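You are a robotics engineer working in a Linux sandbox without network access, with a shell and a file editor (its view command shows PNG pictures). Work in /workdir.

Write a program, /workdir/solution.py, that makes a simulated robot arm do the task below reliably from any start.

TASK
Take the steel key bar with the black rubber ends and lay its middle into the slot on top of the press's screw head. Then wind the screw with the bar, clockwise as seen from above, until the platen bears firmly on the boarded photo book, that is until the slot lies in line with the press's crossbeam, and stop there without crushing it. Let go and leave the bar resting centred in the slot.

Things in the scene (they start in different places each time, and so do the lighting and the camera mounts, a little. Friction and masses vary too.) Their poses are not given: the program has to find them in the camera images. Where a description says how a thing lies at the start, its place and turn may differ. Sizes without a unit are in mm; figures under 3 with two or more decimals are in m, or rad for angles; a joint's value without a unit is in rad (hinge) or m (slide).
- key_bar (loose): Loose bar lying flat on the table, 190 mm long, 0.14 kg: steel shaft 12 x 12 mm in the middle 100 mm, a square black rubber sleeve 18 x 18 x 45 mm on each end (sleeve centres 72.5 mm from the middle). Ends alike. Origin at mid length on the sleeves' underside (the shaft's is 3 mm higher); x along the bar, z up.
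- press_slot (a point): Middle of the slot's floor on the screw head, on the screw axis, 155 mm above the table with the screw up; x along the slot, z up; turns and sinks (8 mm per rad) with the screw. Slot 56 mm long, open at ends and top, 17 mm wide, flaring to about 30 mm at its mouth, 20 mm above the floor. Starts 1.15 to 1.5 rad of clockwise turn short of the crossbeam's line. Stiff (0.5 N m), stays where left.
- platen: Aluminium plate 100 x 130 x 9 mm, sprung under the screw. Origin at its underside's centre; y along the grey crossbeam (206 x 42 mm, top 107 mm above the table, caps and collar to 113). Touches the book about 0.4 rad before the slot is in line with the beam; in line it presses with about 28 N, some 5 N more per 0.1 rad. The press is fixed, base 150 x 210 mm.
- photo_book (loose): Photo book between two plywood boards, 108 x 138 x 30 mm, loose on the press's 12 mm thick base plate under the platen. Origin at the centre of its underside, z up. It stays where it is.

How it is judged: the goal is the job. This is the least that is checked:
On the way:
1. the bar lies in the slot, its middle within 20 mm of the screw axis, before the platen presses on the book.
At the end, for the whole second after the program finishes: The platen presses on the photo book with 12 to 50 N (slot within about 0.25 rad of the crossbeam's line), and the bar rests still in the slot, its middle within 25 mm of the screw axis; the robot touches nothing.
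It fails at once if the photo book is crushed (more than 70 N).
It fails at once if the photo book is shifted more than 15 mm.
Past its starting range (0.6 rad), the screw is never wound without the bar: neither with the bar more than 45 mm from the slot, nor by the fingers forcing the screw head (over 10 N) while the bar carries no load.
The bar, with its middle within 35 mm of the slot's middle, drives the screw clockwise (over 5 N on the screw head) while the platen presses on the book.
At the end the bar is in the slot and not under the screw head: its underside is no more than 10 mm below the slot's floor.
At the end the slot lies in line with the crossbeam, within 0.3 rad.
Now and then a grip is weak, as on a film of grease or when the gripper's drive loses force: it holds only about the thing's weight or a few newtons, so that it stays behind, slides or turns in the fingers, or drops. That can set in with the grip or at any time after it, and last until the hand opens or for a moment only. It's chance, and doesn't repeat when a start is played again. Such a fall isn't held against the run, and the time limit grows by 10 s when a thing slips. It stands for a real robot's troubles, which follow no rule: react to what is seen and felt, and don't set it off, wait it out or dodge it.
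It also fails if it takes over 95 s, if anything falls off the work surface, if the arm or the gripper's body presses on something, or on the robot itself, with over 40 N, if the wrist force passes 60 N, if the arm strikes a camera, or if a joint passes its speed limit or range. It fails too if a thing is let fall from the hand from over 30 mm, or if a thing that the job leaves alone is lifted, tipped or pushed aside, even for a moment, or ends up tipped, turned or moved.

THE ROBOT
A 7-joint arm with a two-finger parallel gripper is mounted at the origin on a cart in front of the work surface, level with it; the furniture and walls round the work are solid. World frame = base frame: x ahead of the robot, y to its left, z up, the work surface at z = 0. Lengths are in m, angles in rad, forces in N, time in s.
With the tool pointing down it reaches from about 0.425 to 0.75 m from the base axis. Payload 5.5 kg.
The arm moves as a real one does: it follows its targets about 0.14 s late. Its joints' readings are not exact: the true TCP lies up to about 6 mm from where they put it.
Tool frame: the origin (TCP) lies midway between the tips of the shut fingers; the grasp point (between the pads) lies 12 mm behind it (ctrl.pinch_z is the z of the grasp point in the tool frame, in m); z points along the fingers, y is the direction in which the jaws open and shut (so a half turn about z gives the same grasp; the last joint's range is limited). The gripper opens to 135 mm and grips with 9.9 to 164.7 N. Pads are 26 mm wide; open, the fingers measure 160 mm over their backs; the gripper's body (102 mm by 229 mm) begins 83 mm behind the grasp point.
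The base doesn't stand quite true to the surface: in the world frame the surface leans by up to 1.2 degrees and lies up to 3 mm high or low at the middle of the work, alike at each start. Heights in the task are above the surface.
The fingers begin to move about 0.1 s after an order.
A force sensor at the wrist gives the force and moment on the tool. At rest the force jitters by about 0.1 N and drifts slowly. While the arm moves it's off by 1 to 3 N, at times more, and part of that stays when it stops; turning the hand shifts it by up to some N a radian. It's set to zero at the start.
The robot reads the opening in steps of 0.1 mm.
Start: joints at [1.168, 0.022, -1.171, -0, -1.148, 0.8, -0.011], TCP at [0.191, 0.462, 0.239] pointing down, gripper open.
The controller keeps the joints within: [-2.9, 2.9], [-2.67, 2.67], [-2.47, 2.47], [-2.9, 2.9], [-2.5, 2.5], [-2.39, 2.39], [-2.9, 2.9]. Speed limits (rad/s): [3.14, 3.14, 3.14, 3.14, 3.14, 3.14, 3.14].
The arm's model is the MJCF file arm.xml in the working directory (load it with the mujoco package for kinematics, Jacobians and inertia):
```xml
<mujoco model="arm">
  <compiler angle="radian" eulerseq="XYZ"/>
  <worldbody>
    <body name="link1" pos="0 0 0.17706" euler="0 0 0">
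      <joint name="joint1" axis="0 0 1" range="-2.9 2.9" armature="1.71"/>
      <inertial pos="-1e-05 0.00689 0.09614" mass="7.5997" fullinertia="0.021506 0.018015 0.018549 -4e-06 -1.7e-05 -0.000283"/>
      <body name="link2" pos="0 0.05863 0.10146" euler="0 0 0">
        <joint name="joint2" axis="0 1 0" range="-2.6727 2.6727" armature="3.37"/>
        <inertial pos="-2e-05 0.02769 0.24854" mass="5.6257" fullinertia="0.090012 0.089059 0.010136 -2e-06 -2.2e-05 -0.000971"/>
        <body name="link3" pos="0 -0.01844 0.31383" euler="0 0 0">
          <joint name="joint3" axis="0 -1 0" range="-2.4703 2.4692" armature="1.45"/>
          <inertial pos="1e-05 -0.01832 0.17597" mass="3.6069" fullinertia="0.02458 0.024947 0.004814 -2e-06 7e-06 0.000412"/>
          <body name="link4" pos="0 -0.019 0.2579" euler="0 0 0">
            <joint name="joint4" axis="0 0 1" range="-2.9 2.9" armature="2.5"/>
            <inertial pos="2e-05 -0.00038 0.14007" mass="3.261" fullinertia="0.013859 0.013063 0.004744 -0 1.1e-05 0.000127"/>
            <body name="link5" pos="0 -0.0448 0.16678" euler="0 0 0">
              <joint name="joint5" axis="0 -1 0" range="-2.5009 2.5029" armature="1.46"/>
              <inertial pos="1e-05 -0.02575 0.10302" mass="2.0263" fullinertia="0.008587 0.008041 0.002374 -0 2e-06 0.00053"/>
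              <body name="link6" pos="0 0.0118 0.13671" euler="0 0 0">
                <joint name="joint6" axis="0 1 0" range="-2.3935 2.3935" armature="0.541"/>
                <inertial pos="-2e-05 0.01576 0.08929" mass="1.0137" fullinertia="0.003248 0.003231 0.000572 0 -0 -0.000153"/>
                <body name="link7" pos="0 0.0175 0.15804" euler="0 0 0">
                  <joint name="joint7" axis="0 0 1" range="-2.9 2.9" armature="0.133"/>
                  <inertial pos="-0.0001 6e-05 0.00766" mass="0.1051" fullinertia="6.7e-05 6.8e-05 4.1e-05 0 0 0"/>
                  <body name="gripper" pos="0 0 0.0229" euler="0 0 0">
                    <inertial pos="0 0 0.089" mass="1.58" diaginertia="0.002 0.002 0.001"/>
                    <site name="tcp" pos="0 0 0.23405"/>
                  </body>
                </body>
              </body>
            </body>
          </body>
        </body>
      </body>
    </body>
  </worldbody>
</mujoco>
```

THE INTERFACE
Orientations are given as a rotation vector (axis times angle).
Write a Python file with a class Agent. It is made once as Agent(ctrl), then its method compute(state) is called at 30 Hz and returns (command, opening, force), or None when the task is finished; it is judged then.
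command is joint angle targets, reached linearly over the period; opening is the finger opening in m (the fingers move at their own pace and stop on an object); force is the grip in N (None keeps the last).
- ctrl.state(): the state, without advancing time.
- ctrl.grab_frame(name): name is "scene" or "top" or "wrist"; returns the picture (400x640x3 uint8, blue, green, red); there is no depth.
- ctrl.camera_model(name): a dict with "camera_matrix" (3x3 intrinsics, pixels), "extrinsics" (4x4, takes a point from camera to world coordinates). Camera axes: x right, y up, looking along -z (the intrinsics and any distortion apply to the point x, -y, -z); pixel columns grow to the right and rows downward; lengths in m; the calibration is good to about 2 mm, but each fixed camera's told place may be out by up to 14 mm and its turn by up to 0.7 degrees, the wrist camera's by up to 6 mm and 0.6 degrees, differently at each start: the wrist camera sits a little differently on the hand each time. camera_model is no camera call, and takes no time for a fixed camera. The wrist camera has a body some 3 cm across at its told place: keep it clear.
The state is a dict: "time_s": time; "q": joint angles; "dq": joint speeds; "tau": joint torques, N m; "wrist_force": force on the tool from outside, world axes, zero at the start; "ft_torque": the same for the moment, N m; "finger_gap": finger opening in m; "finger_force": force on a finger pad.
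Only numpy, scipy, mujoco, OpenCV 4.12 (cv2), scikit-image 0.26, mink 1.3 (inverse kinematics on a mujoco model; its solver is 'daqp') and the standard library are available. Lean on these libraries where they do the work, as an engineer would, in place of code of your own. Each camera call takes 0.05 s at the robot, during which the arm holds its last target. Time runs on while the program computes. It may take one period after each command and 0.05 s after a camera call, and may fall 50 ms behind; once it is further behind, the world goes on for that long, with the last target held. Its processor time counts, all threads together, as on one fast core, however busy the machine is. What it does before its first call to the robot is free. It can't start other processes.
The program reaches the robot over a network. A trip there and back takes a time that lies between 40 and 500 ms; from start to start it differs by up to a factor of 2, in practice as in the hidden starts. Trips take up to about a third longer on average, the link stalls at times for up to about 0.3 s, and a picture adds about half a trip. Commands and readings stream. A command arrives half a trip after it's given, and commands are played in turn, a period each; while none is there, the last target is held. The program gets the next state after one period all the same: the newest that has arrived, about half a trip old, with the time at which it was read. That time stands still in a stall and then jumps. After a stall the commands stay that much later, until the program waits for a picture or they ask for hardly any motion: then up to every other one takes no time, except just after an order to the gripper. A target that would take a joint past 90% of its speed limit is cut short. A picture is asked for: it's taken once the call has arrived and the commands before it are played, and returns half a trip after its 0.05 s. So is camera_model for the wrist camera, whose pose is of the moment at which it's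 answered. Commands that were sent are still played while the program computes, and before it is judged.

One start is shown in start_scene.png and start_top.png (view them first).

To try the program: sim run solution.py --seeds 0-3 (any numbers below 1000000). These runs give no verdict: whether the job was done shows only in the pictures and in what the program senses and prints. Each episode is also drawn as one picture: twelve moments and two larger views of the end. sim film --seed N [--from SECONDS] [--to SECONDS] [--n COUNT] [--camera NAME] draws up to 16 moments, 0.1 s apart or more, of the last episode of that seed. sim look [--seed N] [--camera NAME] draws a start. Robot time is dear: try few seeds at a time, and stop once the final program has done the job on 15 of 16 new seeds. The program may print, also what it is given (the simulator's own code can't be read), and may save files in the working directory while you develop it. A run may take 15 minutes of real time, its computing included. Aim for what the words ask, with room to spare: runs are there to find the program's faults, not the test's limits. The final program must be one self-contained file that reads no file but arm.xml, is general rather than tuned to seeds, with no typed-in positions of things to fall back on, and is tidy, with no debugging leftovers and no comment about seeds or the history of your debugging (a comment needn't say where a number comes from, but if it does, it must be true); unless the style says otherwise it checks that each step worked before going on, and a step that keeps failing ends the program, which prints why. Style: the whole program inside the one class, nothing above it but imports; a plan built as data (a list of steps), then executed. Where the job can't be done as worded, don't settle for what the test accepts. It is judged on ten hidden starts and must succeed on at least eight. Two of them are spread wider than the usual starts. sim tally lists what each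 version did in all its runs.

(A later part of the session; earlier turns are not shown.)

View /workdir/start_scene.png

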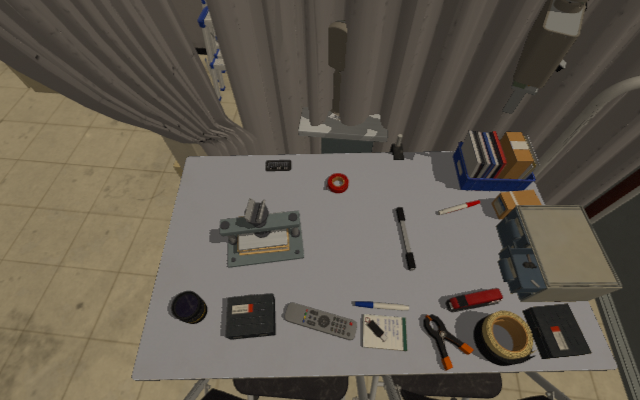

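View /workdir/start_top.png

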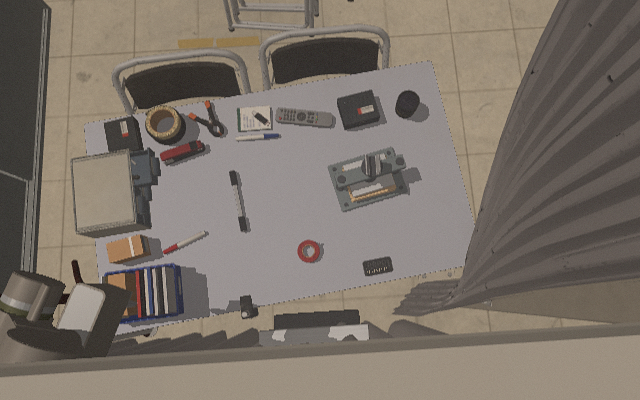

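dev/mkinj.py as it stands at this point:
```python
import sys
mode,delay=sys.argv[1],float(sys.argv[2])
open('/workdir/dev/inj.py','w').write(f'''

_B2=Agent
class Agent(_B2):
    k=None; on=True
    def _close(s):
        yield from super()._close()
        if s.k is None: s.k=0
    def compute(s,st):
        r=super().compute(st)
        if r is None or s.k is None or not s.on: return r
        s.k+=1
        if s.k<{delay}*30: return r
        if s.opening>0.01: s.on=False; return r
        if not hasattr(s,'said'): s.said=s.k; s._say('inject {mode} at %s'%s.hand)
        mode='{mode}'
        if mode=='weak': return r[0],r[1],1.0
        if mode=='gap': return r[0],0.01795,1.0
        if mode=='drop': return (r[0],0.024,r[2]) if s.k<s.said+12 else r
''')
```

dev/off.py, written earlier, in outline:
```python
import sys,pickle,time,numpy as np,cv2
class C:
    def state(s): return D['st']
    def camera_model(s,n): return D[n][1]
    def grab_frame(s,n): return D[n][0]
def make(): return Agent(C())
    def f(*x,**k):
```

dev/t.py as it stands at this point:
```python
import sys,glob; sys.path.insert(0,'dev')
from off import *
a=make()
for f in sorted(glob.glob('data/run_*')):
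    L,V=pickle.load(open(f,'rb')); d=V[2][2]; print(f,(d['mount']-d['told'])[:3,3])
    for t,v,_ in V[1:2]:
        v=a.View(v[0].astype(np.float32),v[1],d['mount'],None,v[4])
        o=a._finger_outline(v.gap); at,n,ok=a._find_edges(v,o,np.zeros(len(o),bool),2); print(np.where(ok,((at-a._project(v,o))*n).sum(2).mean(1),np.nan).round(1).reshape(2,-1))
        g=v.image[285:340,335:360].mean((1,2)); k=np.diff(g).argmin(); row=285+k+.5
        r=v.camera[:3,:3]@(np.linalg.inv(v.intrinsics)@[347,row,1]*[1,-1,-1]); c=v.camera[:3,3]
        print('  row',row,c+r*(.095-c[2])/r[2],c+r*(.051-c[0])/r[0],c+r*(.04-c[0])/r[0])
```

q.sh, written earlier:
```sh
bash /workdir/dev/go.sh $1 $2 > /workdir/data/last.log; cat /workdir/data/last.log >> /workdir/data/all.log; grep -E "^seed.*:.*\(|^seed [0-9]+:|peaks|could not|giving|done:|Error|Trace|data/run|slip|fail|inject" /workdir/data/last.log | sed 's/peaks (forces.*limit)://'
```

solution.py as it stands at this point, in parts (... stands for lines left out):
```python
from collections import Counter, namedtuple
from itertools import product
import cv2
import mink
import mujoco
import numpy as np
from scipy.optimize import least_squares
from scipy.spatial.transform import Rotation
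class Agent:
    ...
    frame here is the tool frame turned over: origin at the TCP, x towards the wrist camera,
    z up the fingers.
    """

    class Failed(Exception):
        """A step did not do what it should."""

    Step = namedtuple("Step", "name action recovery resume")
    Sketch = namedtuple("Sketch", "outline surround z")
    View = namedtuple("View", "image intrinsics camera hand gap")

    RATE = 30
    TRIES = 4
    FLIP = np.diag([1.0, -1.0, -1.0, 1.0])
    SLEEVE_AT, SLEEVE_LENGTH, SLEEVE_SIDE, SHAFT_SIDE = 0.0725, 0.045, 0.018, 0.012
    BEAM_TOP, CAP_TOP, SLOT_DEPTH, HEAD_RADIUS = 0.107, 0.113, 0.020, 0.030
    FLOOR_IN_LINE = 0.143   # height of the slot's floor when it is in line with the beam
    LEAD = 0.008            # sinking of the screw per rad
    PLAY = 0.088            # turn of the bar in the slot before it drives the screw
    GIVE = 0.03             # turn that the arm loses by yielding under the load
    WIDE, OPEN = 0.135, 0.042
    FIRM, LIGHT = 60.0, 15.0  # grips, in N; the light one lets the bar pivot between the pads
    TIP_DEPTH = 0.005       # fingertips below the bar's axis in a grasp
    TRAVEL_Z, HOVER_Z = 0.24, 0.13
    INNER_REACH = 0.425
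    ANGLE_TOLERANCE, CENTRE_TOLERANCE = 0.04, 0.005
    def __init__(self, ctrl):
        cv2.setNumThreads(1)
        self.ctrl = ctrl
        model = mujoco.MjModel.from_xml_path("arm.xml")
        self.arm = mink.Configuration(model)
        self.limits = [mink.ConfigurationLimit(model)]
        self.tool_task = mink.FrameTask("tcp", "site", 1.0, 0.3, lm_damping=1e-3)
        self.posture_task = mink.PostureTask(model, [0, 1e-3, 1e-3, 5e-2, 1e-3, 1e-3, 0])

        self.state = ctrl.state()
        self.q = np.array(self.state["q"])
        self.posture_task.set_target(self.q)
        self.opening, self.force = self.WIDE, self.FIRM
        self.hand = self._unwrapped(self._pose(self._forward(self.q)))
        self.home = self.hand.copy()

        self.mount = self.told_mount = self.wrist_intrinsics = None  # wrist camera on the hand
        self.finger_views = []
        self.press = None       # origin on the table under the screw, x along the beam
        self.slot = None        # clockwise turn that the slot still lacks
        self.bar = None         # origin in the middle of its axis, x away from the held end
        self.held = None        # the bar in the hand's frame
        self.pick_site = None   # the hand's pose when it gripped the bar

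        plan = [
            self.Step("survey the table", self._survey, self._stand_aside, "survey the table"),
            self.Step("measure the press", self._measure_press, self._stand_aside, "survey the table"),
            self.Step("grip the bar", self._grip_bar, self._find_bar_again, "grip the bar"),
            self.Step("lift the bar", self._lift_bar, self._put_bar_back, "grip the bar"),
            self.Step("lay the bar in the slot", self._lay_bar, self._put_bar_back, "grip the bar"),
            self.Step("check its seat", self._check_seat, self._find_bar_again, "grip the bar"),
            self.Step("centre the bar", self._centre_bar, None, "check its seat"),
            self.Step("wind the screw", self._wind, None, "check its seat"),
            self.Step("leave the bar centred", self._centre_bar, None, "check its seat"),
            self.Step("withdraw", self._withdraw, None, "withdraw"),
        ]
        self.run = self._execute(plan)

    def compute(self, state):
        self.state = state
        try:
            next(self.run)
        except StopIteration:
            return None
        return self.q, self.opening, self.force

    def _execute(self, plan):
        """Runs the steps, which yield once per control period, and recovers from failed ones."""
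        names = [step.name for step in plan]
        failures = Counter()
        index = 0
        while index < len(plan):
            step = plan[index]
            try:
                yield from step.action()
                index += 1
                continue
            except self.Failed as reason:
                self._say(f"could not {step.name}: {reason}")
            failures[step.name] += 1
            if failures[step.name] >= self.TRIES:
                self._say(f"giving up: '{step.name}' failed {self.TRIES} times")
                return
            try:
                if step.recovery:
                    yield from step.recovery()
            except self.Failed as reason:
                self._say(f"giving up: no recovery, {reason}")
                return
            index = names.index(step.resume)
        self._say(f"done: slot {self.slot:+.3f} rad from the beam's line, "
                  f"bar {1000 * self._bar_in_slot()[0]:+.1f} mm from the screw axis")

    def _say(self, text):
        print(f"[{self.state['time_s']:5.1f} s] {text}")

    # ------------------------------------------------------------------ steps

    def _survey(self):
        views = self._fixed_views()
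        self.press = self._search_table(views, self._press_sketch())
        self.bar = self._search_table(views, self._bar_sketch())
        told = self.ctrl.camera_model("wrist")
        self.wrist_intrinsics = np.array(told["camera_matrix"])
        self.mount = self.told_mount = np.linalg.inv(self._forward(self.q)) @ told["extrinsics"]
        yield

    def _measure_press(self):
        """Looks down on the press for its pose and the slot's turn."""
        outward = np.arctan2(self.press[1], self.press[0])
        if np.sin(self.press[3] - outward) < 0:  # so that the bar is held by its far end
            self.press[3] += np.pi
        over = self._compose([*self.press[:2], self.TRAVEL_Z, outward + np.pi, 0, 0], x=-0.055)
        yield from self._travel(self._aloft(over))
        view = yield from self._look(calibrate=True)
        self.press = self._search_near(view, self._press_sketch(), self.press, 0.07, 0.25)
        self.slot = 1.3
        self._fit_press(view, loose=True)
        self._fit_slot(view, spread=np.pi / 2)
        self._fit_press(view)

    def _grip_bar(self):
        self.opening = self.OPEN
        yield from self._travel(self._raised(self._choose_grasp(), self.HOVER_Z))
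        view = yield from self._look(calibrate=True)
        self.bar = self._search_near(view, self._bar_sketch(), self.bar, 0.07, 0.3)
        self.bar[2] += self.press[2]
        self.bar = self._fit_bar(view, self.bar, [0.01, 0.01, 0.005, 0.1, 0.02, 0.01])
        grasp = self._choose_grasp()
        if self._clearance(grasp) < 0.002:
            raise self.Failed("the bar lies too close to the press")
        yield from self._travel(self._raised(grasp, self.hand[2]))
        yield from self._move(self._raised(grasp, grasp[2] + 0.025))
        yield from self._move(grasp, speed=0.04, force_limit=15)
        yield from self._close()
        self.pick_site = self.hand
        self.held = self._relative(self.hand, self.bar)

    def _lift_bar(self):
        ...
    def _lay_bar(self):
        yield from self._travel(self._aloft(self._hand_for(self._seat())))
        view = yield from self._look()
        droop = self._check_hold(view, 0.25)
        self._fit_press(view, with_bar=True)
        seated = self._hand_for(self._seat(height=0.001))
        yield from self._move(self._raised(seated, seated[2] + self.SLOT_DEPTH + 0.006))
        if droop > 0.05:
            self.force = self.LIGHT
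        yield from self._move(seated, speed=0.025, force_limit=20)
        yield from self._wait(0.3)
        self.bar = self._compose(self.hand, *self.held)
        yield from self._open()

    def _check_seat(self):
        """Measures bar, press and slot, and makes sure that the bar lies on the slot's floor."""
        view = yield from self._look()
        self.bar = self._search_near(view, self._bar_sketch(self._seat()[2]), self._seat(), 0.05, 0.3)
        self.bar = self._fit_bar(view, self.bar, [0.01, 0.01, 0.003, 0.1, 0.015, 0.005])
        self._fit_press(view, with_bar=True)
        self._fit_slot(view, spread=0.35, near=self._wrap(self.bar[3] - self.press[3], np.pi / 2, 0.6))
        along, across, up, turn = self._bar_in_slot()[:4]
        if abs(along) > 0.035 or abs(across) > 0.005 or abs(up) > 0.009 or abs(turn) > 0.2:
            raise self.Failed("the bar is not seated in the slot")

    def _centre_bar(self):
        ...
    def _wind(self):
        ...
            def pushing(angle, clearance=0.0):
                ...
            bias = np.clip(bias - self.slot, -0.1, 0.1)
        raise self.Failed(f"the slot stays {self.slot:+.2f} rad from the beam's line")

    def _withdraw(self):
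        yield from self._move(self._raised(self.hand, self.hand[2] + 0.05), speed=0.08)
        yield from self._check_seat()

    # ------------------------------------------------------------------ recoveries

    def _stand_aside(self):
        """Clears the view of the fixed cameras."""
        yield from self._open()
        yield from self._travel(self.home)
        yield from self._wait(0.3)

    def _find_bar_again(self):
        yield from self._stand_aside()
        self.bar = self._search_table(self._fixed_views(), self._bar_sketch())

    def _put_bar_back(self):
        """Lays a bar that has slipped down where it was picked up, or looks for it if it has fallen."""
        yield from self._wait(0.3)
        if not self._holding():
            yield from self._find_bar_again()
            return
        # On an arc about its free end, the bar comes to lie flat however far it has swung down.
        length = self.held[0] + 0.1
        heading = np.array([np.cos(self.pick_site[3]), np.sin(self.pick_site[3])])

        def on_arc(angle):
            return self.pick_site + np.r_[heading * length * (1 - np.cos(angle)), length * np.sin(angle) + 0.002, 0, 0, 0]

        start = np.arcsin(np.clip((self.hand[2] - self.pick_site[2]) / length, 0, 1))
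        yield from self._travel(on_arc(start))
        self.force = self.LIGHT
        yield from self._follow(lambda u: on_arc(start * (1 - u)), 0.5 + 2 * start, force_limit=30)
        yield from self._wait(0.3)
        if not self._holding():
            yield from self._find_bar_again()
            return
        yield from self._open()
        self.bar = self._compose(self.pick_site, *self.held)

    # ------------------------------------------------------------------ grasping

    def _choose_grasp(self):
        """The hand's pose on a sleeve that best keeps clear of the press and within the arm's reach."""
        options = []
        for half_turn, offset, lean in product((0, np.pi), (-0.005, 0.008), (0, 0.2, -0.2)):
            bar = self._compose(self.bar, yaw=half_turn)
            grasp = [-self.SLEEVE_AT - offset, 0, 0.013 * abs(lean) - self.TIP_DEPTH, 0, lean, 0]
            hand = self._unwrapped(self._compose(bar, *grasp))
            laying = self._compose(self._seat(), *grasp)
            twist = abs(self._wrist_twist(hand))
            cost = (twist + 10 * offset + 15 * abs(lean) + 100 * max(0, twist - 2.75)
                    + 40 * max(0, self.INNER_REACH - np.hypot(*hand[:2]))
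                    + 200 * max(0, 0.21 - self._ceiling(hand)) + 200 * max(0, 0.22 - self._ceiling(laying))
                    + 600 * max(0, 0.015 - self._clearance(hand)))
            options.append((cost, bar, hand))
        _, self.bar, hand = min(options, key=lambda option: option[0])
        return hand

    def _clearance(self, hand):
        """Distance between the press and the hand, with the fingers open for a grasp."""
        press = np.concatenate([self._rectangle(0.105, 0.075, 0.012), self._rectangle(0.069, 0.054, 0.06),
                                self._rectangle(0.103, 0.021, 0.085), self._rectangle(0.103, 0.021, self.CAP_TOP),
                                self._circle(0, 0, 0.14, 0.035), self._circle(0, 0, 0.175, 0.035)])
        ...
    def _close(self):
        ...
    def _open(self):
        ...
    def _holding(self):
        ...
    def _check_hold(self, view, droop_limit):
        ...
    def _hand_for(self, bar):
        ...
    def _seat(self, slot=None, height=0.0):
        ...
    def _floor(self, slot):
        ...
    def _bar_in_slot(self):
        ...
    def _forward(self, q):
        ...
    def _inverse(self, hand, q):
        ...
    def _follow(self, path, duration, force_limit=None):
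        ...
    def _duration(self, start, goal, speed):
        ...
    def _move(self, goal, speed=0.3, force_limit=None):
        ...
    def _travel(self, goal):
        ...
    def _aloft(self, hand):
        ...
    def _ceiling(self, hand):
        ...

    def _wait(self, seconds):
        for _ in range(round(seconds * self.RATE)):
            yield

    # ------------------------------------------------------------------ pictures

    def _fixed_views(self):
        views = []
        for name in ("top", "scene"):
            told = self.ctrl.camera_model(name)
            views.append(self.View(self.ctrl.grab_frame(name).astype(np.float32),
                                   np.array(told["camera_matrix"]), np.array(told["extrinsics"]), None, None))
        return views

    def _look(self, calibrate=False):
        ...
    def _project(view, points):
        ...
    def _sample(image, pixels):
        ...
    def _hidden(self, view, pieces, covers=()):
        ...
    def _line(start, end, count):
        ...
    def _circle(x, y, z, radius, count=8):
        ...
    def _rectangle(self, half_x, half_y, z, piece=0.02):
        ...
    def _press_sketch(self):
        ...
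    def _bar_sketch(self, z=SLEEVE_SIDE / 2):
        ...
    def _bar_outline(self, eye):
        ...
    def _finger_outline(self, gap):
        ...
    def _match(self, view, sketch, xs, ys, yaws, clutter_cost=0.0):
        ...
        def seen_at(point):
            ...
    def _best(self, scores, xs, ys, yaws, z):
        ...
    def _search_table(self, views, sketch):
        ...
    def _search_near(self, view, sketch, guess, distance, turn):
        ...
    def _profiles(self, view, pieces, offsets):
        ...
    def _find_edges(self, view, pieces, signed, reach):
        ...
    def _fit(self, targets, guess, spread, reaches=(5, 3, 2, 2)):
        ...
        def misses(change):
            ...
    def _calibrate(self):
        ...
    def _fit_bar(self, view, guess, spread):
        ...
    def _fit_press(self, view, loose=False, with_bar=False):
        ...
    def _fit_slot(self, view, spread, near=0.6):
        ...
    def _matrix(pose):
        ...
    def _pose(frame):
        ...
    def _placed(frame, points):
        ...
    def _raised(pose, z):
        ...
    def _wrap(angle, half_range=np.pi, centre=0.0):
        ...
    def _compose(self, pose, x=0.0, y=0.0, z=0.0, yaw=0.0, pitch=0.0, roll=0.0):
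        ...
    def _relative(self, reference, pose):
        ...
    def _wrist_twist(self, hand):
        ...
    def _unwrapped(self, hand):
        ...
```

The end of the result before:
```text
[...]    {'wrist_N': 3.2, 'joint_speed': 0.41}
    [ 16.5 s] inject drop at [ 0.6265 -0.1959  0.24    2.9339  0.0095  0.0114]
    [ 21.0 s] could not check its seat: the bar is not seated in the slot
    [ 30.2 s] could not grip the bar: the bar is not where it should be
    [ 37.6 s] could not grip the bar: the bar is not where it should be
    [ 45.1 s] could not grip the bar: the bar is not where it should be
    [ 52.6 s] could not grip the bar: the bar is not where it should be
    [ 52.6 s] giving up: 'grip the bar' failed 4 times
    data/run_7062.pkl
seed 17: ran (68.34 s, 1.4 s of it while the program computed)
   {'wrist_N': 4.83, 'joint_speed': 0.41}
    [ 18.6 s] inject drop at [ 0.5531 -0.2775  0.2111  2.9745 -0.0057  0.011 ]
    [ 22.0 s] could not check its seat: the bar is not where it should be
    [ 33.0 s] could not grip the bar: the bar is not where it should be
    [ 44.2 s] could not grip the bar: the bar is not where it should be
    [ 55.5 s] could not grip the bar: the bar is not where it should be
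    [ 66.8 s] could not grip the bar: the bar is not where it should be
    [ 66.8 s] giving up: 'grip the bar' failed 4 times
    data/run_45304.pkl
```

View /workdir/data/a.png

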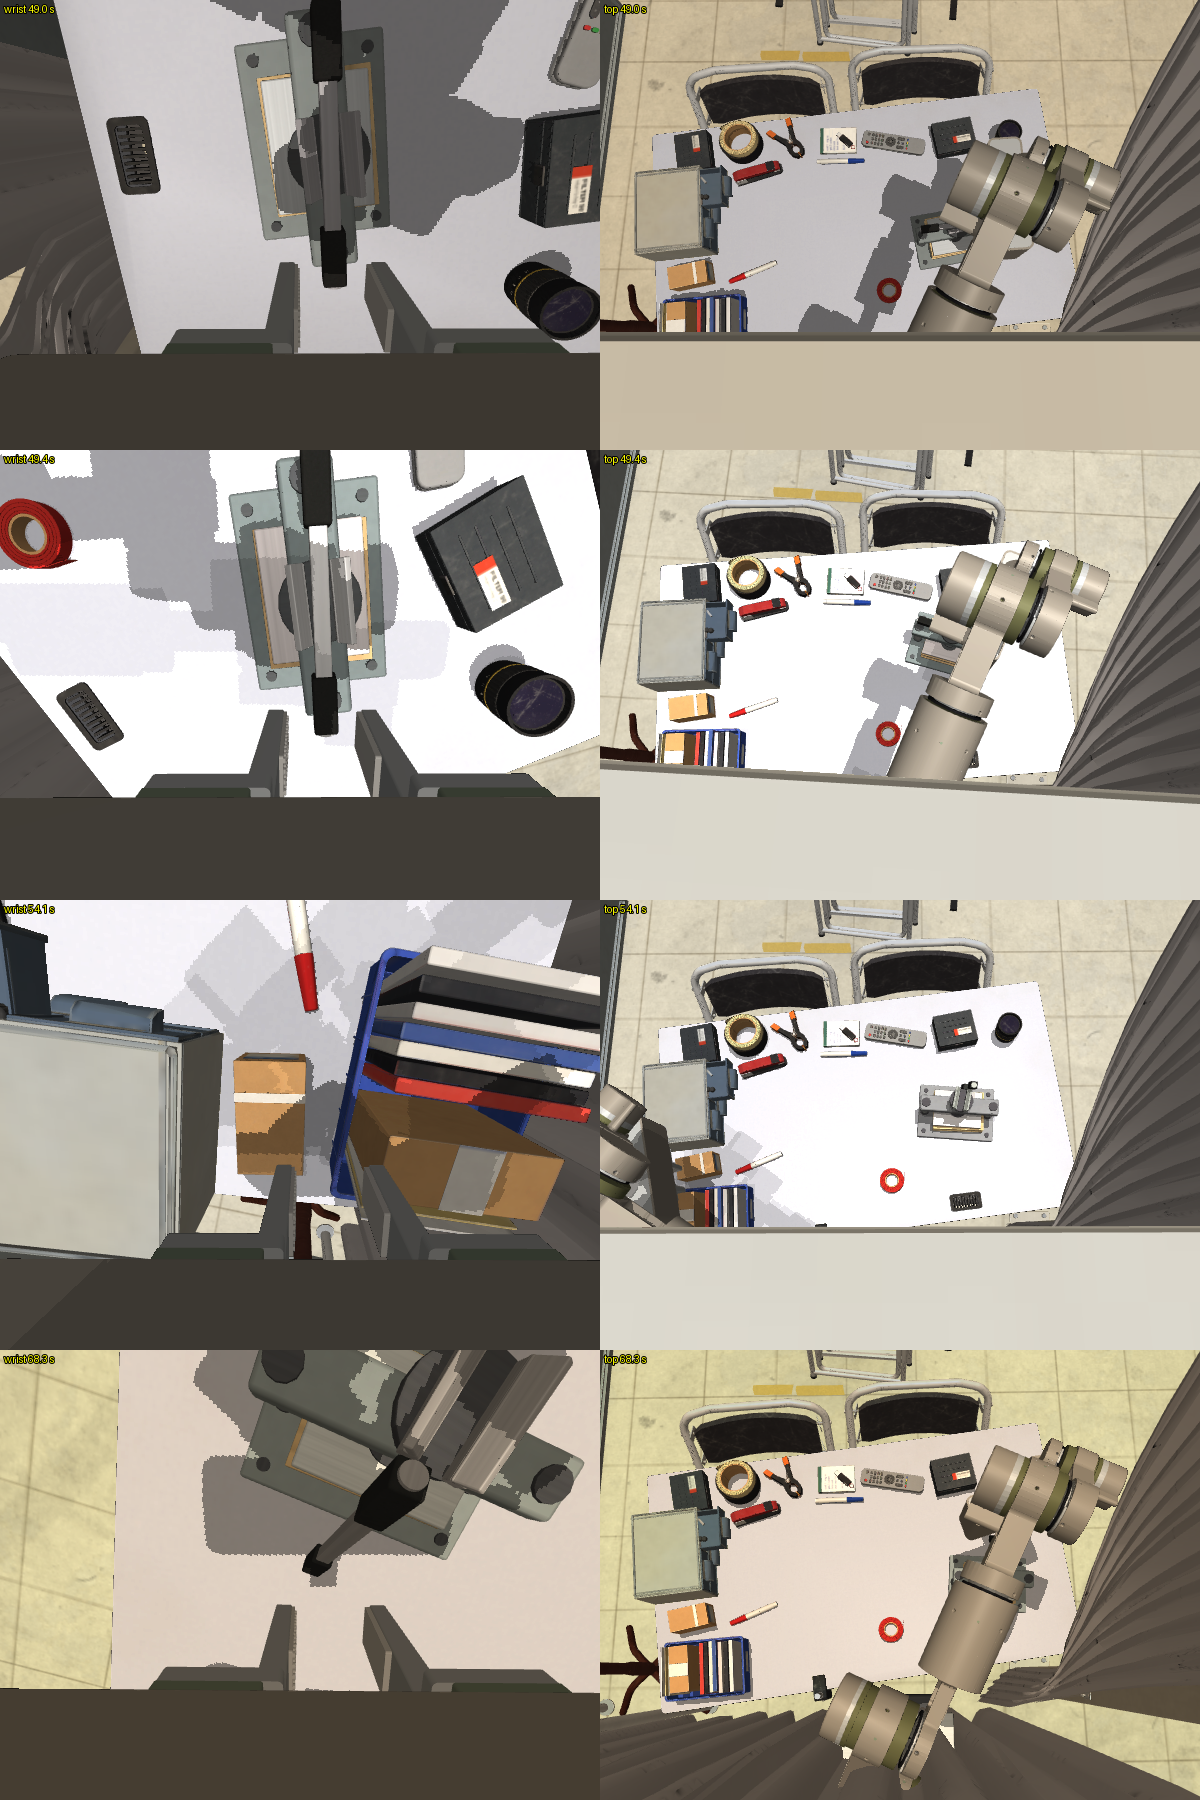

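```bash
cd /workdir; cp solution.py dev/v1.py; python - <<'E'
s=open('solution.py').read()
def rep(a,b,new):
    global s
    i=s.index(a); j=s.index(b,i); s=s[:i]+new+s[j:]
def sub(a,b):
    global s
    assert a in s,a; s=s.replace(a,b)
sub('Step = namedtuple("Step", "name action recovery resume")','Step = namedtuple("Step", "name action then otherwise")')
rep('        plan = [','    def compute','''        step = self.Step
        plan = [
            #    name, action, next step, next step if it fails
            step("survey", self._survey, "measure the press", "survey"),
            step("measure the press", self._measure_press, "grip the bar", "survey"),
            step("grip the bar", self._grip_bar, "lift the bar", "search the table"),
            step("lift the bar", self._lift_bar, "lay it in the slot", "put it back"),
            step("lay it in the slot", self._lay_bar, "check its seat", "put it back"),
            step("check its seat", self._check_seat, "centre it", "search round the press"),
            step("centre it", self._centre_bar, "wind the screw", "check its seat"),
            step("wind the screw", self._wind, "centre it again", "check its seat"),
            step("centre it again", self._centre_bar, "withdraw", "check its seat"),
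            step("withdraw", self._withdraw, None, "check its seat"),
            # Detours for a bar that has slipped or fallen.
            step("put it back", self._put_bar_back, "grip the bar", "search round the press"),
            step("search round the press", self._search_round_press, "pick it up", "search the table"),
            step("pick it up", self._pick_fallen_bar, "put it back", "search round the press"),
            step("search the table", self._search_for_bar, "grip the bar", "search round the press"),
        ]
        self.run = self._execute(plan)

''')
rep('        """Runs the steps','        self._say(f"done','''        """Runs the plan's steps, which yield once per control period."""
        steps = {step.name: step for step in plan}
        failures = Counter()
        name = plan[0].name
        while name:
            try:
                yield from steps[name].action()
                name = steps[name].then
            except self.Failed as reason:
                self._say(f"could not {name}: {reason}")
                failures[name] += 1
                if failures[name] >= self.TRIES:
                    self._say(f"giving up after {self.TRIES} tries")
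                    return
                name = steps[name].otherwise
''')
rep('    def _survey','    def _measure_press','''    def _survey(self):
        views = yield from self._fixed_views()
        self.press = self._search_table(views, self._press_sketch())
        self.bar = self._search_table(views, self._bar_sketch())
        told = self.ctrl.camera_model("wrist")
        self.wrist_intrinsics = np.array(told["camera_matrix"])
        self.mount = self.told_mount = np.linalg.inv(self._forward(self.q)) @ told["extrinsics"]

''')
sub('''    def _fixed_views(self):
        views = []''','''    def _fixed_views(self):
        """Pictures from the fixed cameras, with the arm out of their way."""
        yield from self._travel(self.home)
        views = []''')
sub('''        yield from self._wait(0.3)
        self.bar = self._compose(self.hand, *self.held)
        yield from self._open()''','''        self._check_hold((yield from self._look()), 0.25)
        yield from self._open()''')
sub('''        self._check_hold((yield from self._look()), 0.25)
        yield from self._open()''','''        view = yield from self._look()
        if self._holding():
            self._check_hold(view, 0.25)
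        yield from self._open()''')
sub('''        self.pick_site = self.hand
''','''        self.free_spot = self.bar
''')
sub("self.pick_site = None   # the hand's pose when it gripped the bar","self.free_spot = None   # where the bar lay on the table")
rep('    # ------------------------------------------------------------------ recoveries','    # ------------------------------------------------------------------ grasping','''    def _put_bar_back(self):
        """Lays the bar on the table along an arc about its free end, which works however it hangs."""
        yield from self._wait(0.3)
        if not self._holding():
            raise self.Failed("the hand is empty")
        radius = 0.18
        reversed_grip = self.held[0] < 0
        spot = self._compose(self.free_spot, yaw=np.pi * reversed_grip)
        down = self._compose(spot, x=0.002 - self.SLEEVE_AT, z=0.002 - self.TIP_DEPTH)

        def on_arc(angle):
            return self._unwrapped(self._compose(down, x=radius * (1 - np.cos(angle)), z=radius * np.sin(angle),
                                                 yaw=np.pi * reversed_grip))

        near = np.linalg.norm(self.hand[:2] - down[:2]) < 0.04
        start = np.arcsin(np.clip((self.hand[2] - down[2]) / radius, 0, 1)) if near else np.pi / 2
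        yield from self._travel(on_arc(start))
        self.force = self.LIGHT
        yield from self._follow(lambda u: on_arc(start * (1 - u)), 0.5 + 2 * start, force_limit=30)
        yield from self._wait(0.3)
        yield from self._open()
        self.bar = spot

    def _search_round_press(self):
        """Finds a bar that has fallen on or by the press, however it lies, from three wrist pictures."""
        yield from self._open()
        outward = np.arctan2(self.press[1], self.press[0])
        views = []
        for x, y in ((-0.05, 0.11), (-0.02, 0.0), (-0.05, -0.11)):
            over = self._compose([*self.press[:2], 0, outward + np.pi, 0, 0], x=x, y=y)
            yield from self._travel(self._aloft(over))
            self.opening = self.WIDE
            views.append((yield from self._look()))
        self.bar = self._search_space(views)

    def _pick_fallen_bar(self):
        yield

    def _search_for_bar(self):
        yield from self._open()
        self.bar = self._search_table((yield from self._fixed_views()), self._bar_sketch())

''')
open('solution.py','w').write(s)
E
cat > dev/stop.py <<'E'

_B3=Agent
class Agent(_B3):
    stop=False
    def _search_space(s,v): s.stop=True; return s.bar
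    def compute(s,st):
        if s.stop: s.dump(); return None
        return super().compute(st)
E
for x in "3.3 16" "4.0 17" "2.8 18" "3.6 19" "2.6 20"; do set -- $x; python dev/mkinj.py drop $1; cat dev/stop.py >> dev/inj.py; bash dev/q.sh $2 dev/inj.py; done | tee data/falls.log
python - <<'E'
import re,pickle,cv2,numpy as np
fs=re.findall(r'data/run_\d+.pkl',open('/workdir/data/falls.log').read())
cv2.imwrite('/workdir/data/a.png',np.vstack([np.hstack([v[1][0][:330] for v in pickle.load(open('/workdir/'+f,'rb'))[1][-3:]]) for f in fs]))
E
```

View /workdir/data/a.png

```text
seed 16: ran (30.92 s, 0.82 s of it while the program computed)
   {'wrist_N': 3.25, 'joint_speed': 0.38}
    [ 16.5 s] inject drop at [ 0.6262 -0.1958  0.24    2.9322  0.0087  0.0113]
    [ 21.9 s] could not check its seat: the bar is not where it should be
    data/run_7233.pkl
seed 17: ran (31.78 s, 0.8 s of it while the program computed)
   {'wrist_N': 4.99, 'joint_speed': 0.41}
    [ 18.5 s] inject drop at [ 0.5531 -0.2777  0.211   2.973  -0.0061  0.0116]
    [ 22.8 s] could not check its seat: the bar is not where it should be
    data/run_41237.pkl
seed 18: ran (27.35 s, 0.9 s of it while the program computed)
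   {'wrist_N': 3.3, 'joint_speed': 0.35}
    [ 16.8 s] inject drop at [ 0.6312 -0.079   0.24    3.0971  0.0095  0.006 ]
    [ 18.8 s] could not lay it in the slot: the bar has dropped
    [ 19.1 s] could not put it back: the hand is empty
    data/run_80236.pkl
seed 19: ran (34.02 s, 1.12 s of it while the program computed)
   {'wrist_N': 9.26, 'joint_speed': 0.32}
    [ 16.3 s] inject drop at [ 0.6571 -0.1481  0.2394  2.7037  0.0044  0.015 ]
    [ 32.5 s] done: slot +0.007 rad from the beam's line, bar -3.1 mm from the screw axis
    data/run_91545.pkl
seed 20: ran (24.42 s, 0.88 s of it while the program computed)
   {'wrist_N': 2.85, 'joint_speed': 0.44}
    [ 14.9 s] inject drop at [ 0.5279 -0.1753  0.24    2.9269 -0.0027  0.0074]
    [ 16.5 s] could not lay it in the slot: the bar has dropped
    [ 16.8 s] could not put it back: the hand is empty
    data/run_29656.pkl
```

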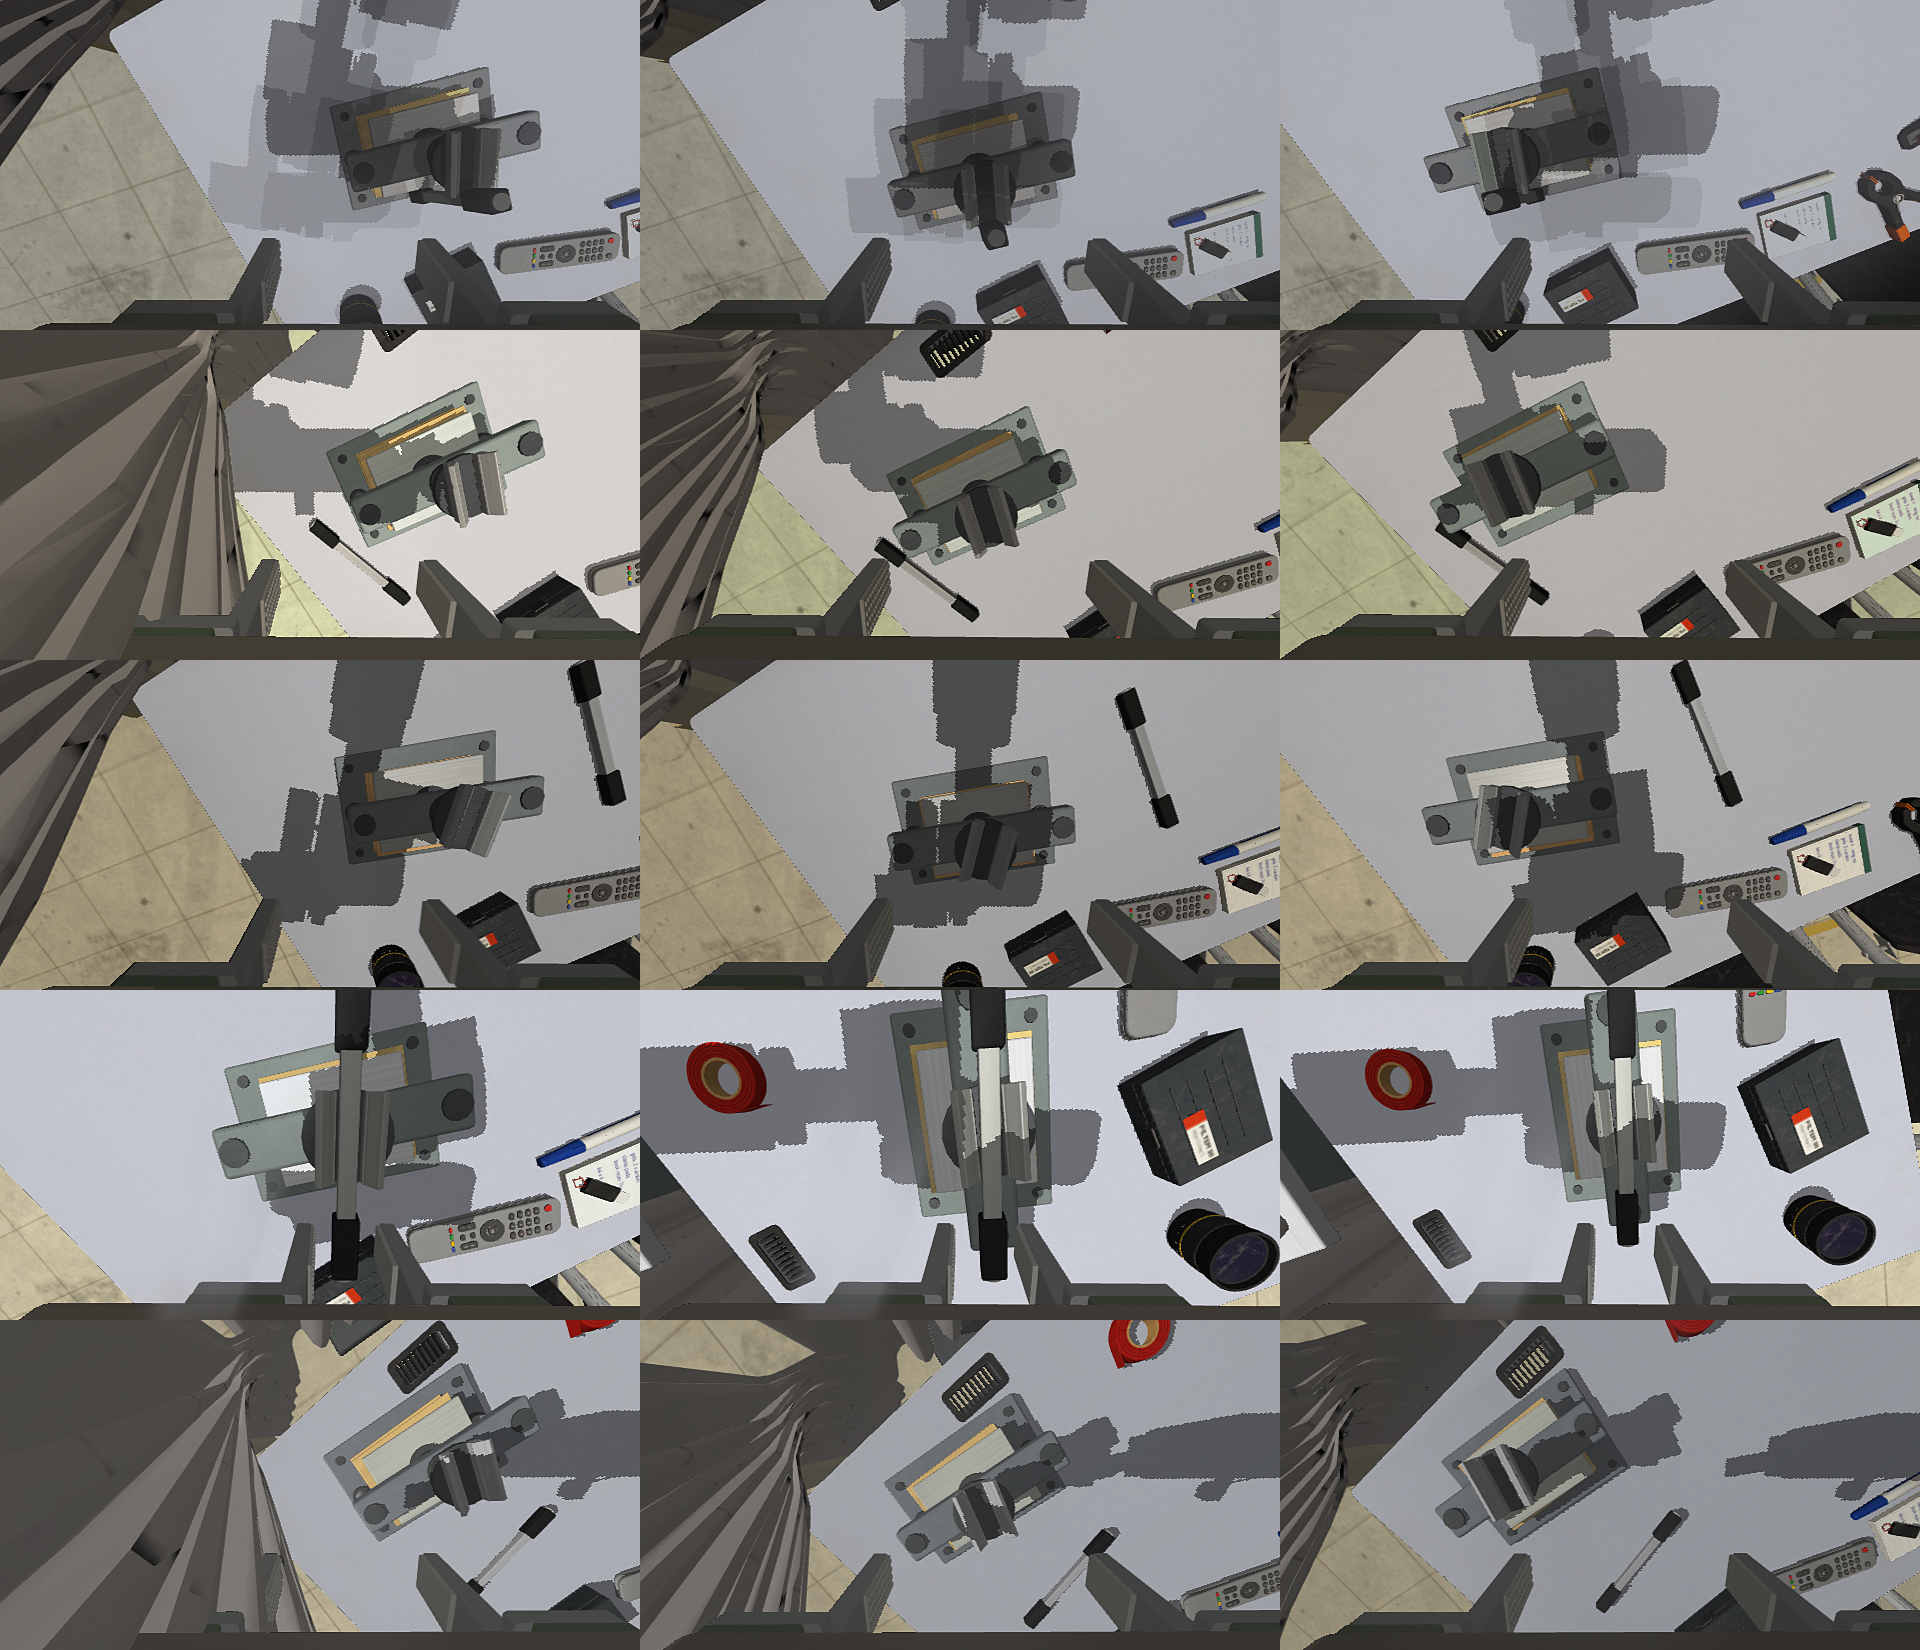

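```bash
cd /workdir; cat > dev/t.py <<'E'
import sys,glob; sys.path.insert(0,'dev')
from off import *
a=make(); out=[]
for f in ('7233','41237','80236','29656'):
    L,V=pickle.load(open(f'data/run_{f}.pkl','rb')); a.press=V[-1][2]['press']
    vs=[a.View(v[1][0].astype(np.float32),*v[1][1:]) for v in V[-3:]]
    xs,ys=(c+np.arange(-.1,.1,.001) for c in a.press[:2]); zs=np.arange(.15,.215,.003)
    for r1,r2 in ((.006,.0105),(.0065,.0105),(.007,.011)):
      t=time.time()
      o=np.concatenate([a._circle(0,0,0,r1,16)[:,::-1],a._circle(0,0,0,r2,8)])
      S=np.array([[a._match(v,a.Sketch(o,o[:,3],z),xs,ys,[0])[0] for z in zs] for v in vs])
      for nm,s in (('mean',S.mean(0)),('min',S.min(0))):
        k,j,i=np.unravel_index(s.argmax(),s.shape); p=np.array([xs[i],ys[j],zs[k]]); print(f,r1,nm,'%.2f'%s.max(),S[:,k,j,i],p-a.press[:3],'%.2f'%(time.time()-t))
    if f=='7233':
        for v in vs:
            u=a._project(v,p).astype(int); im=cv2.resize(cv2.convertScaleAbs(v.image[u[1]-50:u[1]+50,u[0]-50:u[0]+50],alpha=2),None,fx=6,fy=6,interpolation=cv2.INTER_NEAREST)
            for q in a._project(v,o[:,3]+p): cv2.circle(im,tuple(((q-u+50.5)*6).astype(int).tolist()),2,(0,0,255),-1)
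            out.append(im)
cv2.imwrite('data/a.png',np.hstack(out))
E
python dev/t.py
```

View /workdir/data/a.png

```text
7233 0.006 mean 0.49 [0.4146 0.5048 0.5371] [0.023  0.001  0.2094] 0.59
7233 0.006 min 0.44 [0.4419 0.4768 0.4896] [0.022  0.001  0.2094] 0.59
7233 0.0065 mean 0.52 [0.4231 0.5413 0.5864] [0.023  0.001  0.2094] 0.55
7233 0.0065 min 0.44 [0.4422 0.4925 0.517 ] [0.022  0.001  0.2094] 0.55
7233 0.007 mean 0.55 [0.3951 0.6095 0.6355] [0.023  0.001  0.2094] 0.55
7233 0.007 min 0.42 [0.4199 0.5794 0.5649] [0.023  0.002  0.2094] 0.55
41237 0.006 mean 0.24 [0.3047 0.3719 0.0457] [-0.003  -0.023   0.2012] 0.53
41237 0.006 min 0.18 [0.1828 0.1964 0.1851] [0.038  0.002  0.1502] 0.53
41237 0.0065 mean 0.24 [0.3138 0.1295 0.2755] [-0.015   0.02    0.1652] 0.55
41237 0.0065 min 0.20 [0.2846 0.2    0.202 ] [-0.015   0.021   0.1652] 0.55
41237 0.007 mean 0.22 [0.0888 0.3216 0.2513] [ 0.008  -0.03    0.1682] 0.55
41237 0.007 min 0.18 [0.2207 0.1807 0.2545] [-0.014   0.02    0.1652] 0.55
80236 0.006 mean 0.25 [0.149  0.1803 0.4181] [ 0.022  -0.019   0.1618] 0.58
80236 0.006 min 0.20 [0.2291 0.1963 0.2186] [0.02   0.003  0.1648] 0.58
80236 0.0065 mean 0.24 [0.153  0.1717 0.3923] [ 0.023  -0.02    0.1588] 0.58
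80236 0.0065 min 0.18 [0.2087 0.1769 0.2068] [0.02   0.003  0.1648] 0.58
80236 0.007 mean 0.23 [0.4636 0.0256 0.2145] [-0.005   0.052   0.1708] 0.56
80236 0.007 min 0.17 [0.2237 0.1733 0.1841] [0.019  0.004  0.1678] 0.56
29656 0.006 mean 0.25 [0.3004 0.3266 0.1349] [-0.022   0.019   0.1838] 0.57
29656 0.006 min 0.20 [0.2122 0.2005 0.2373] [-0.049   0.049   0.1658] 0.57
29656 0.0065 mean 0.25 [0.3533 0.1985 0.1962] [-0.023   0.019   0.1808] 0.57
29656 0.0065 min 0.22 [0.2233 0.2344 0.2189] [-0.049   0.048   0.1658] 0.57
29656 0.007 mean 0.26 [0.3642 0.2207 0.2031] [-0.024   0.019   0.1778] 0.56
29656 0.007 min 0.22 [0.2307 0.2248 0.2253] [-0.049   0.048   0.1658] 0.56
```

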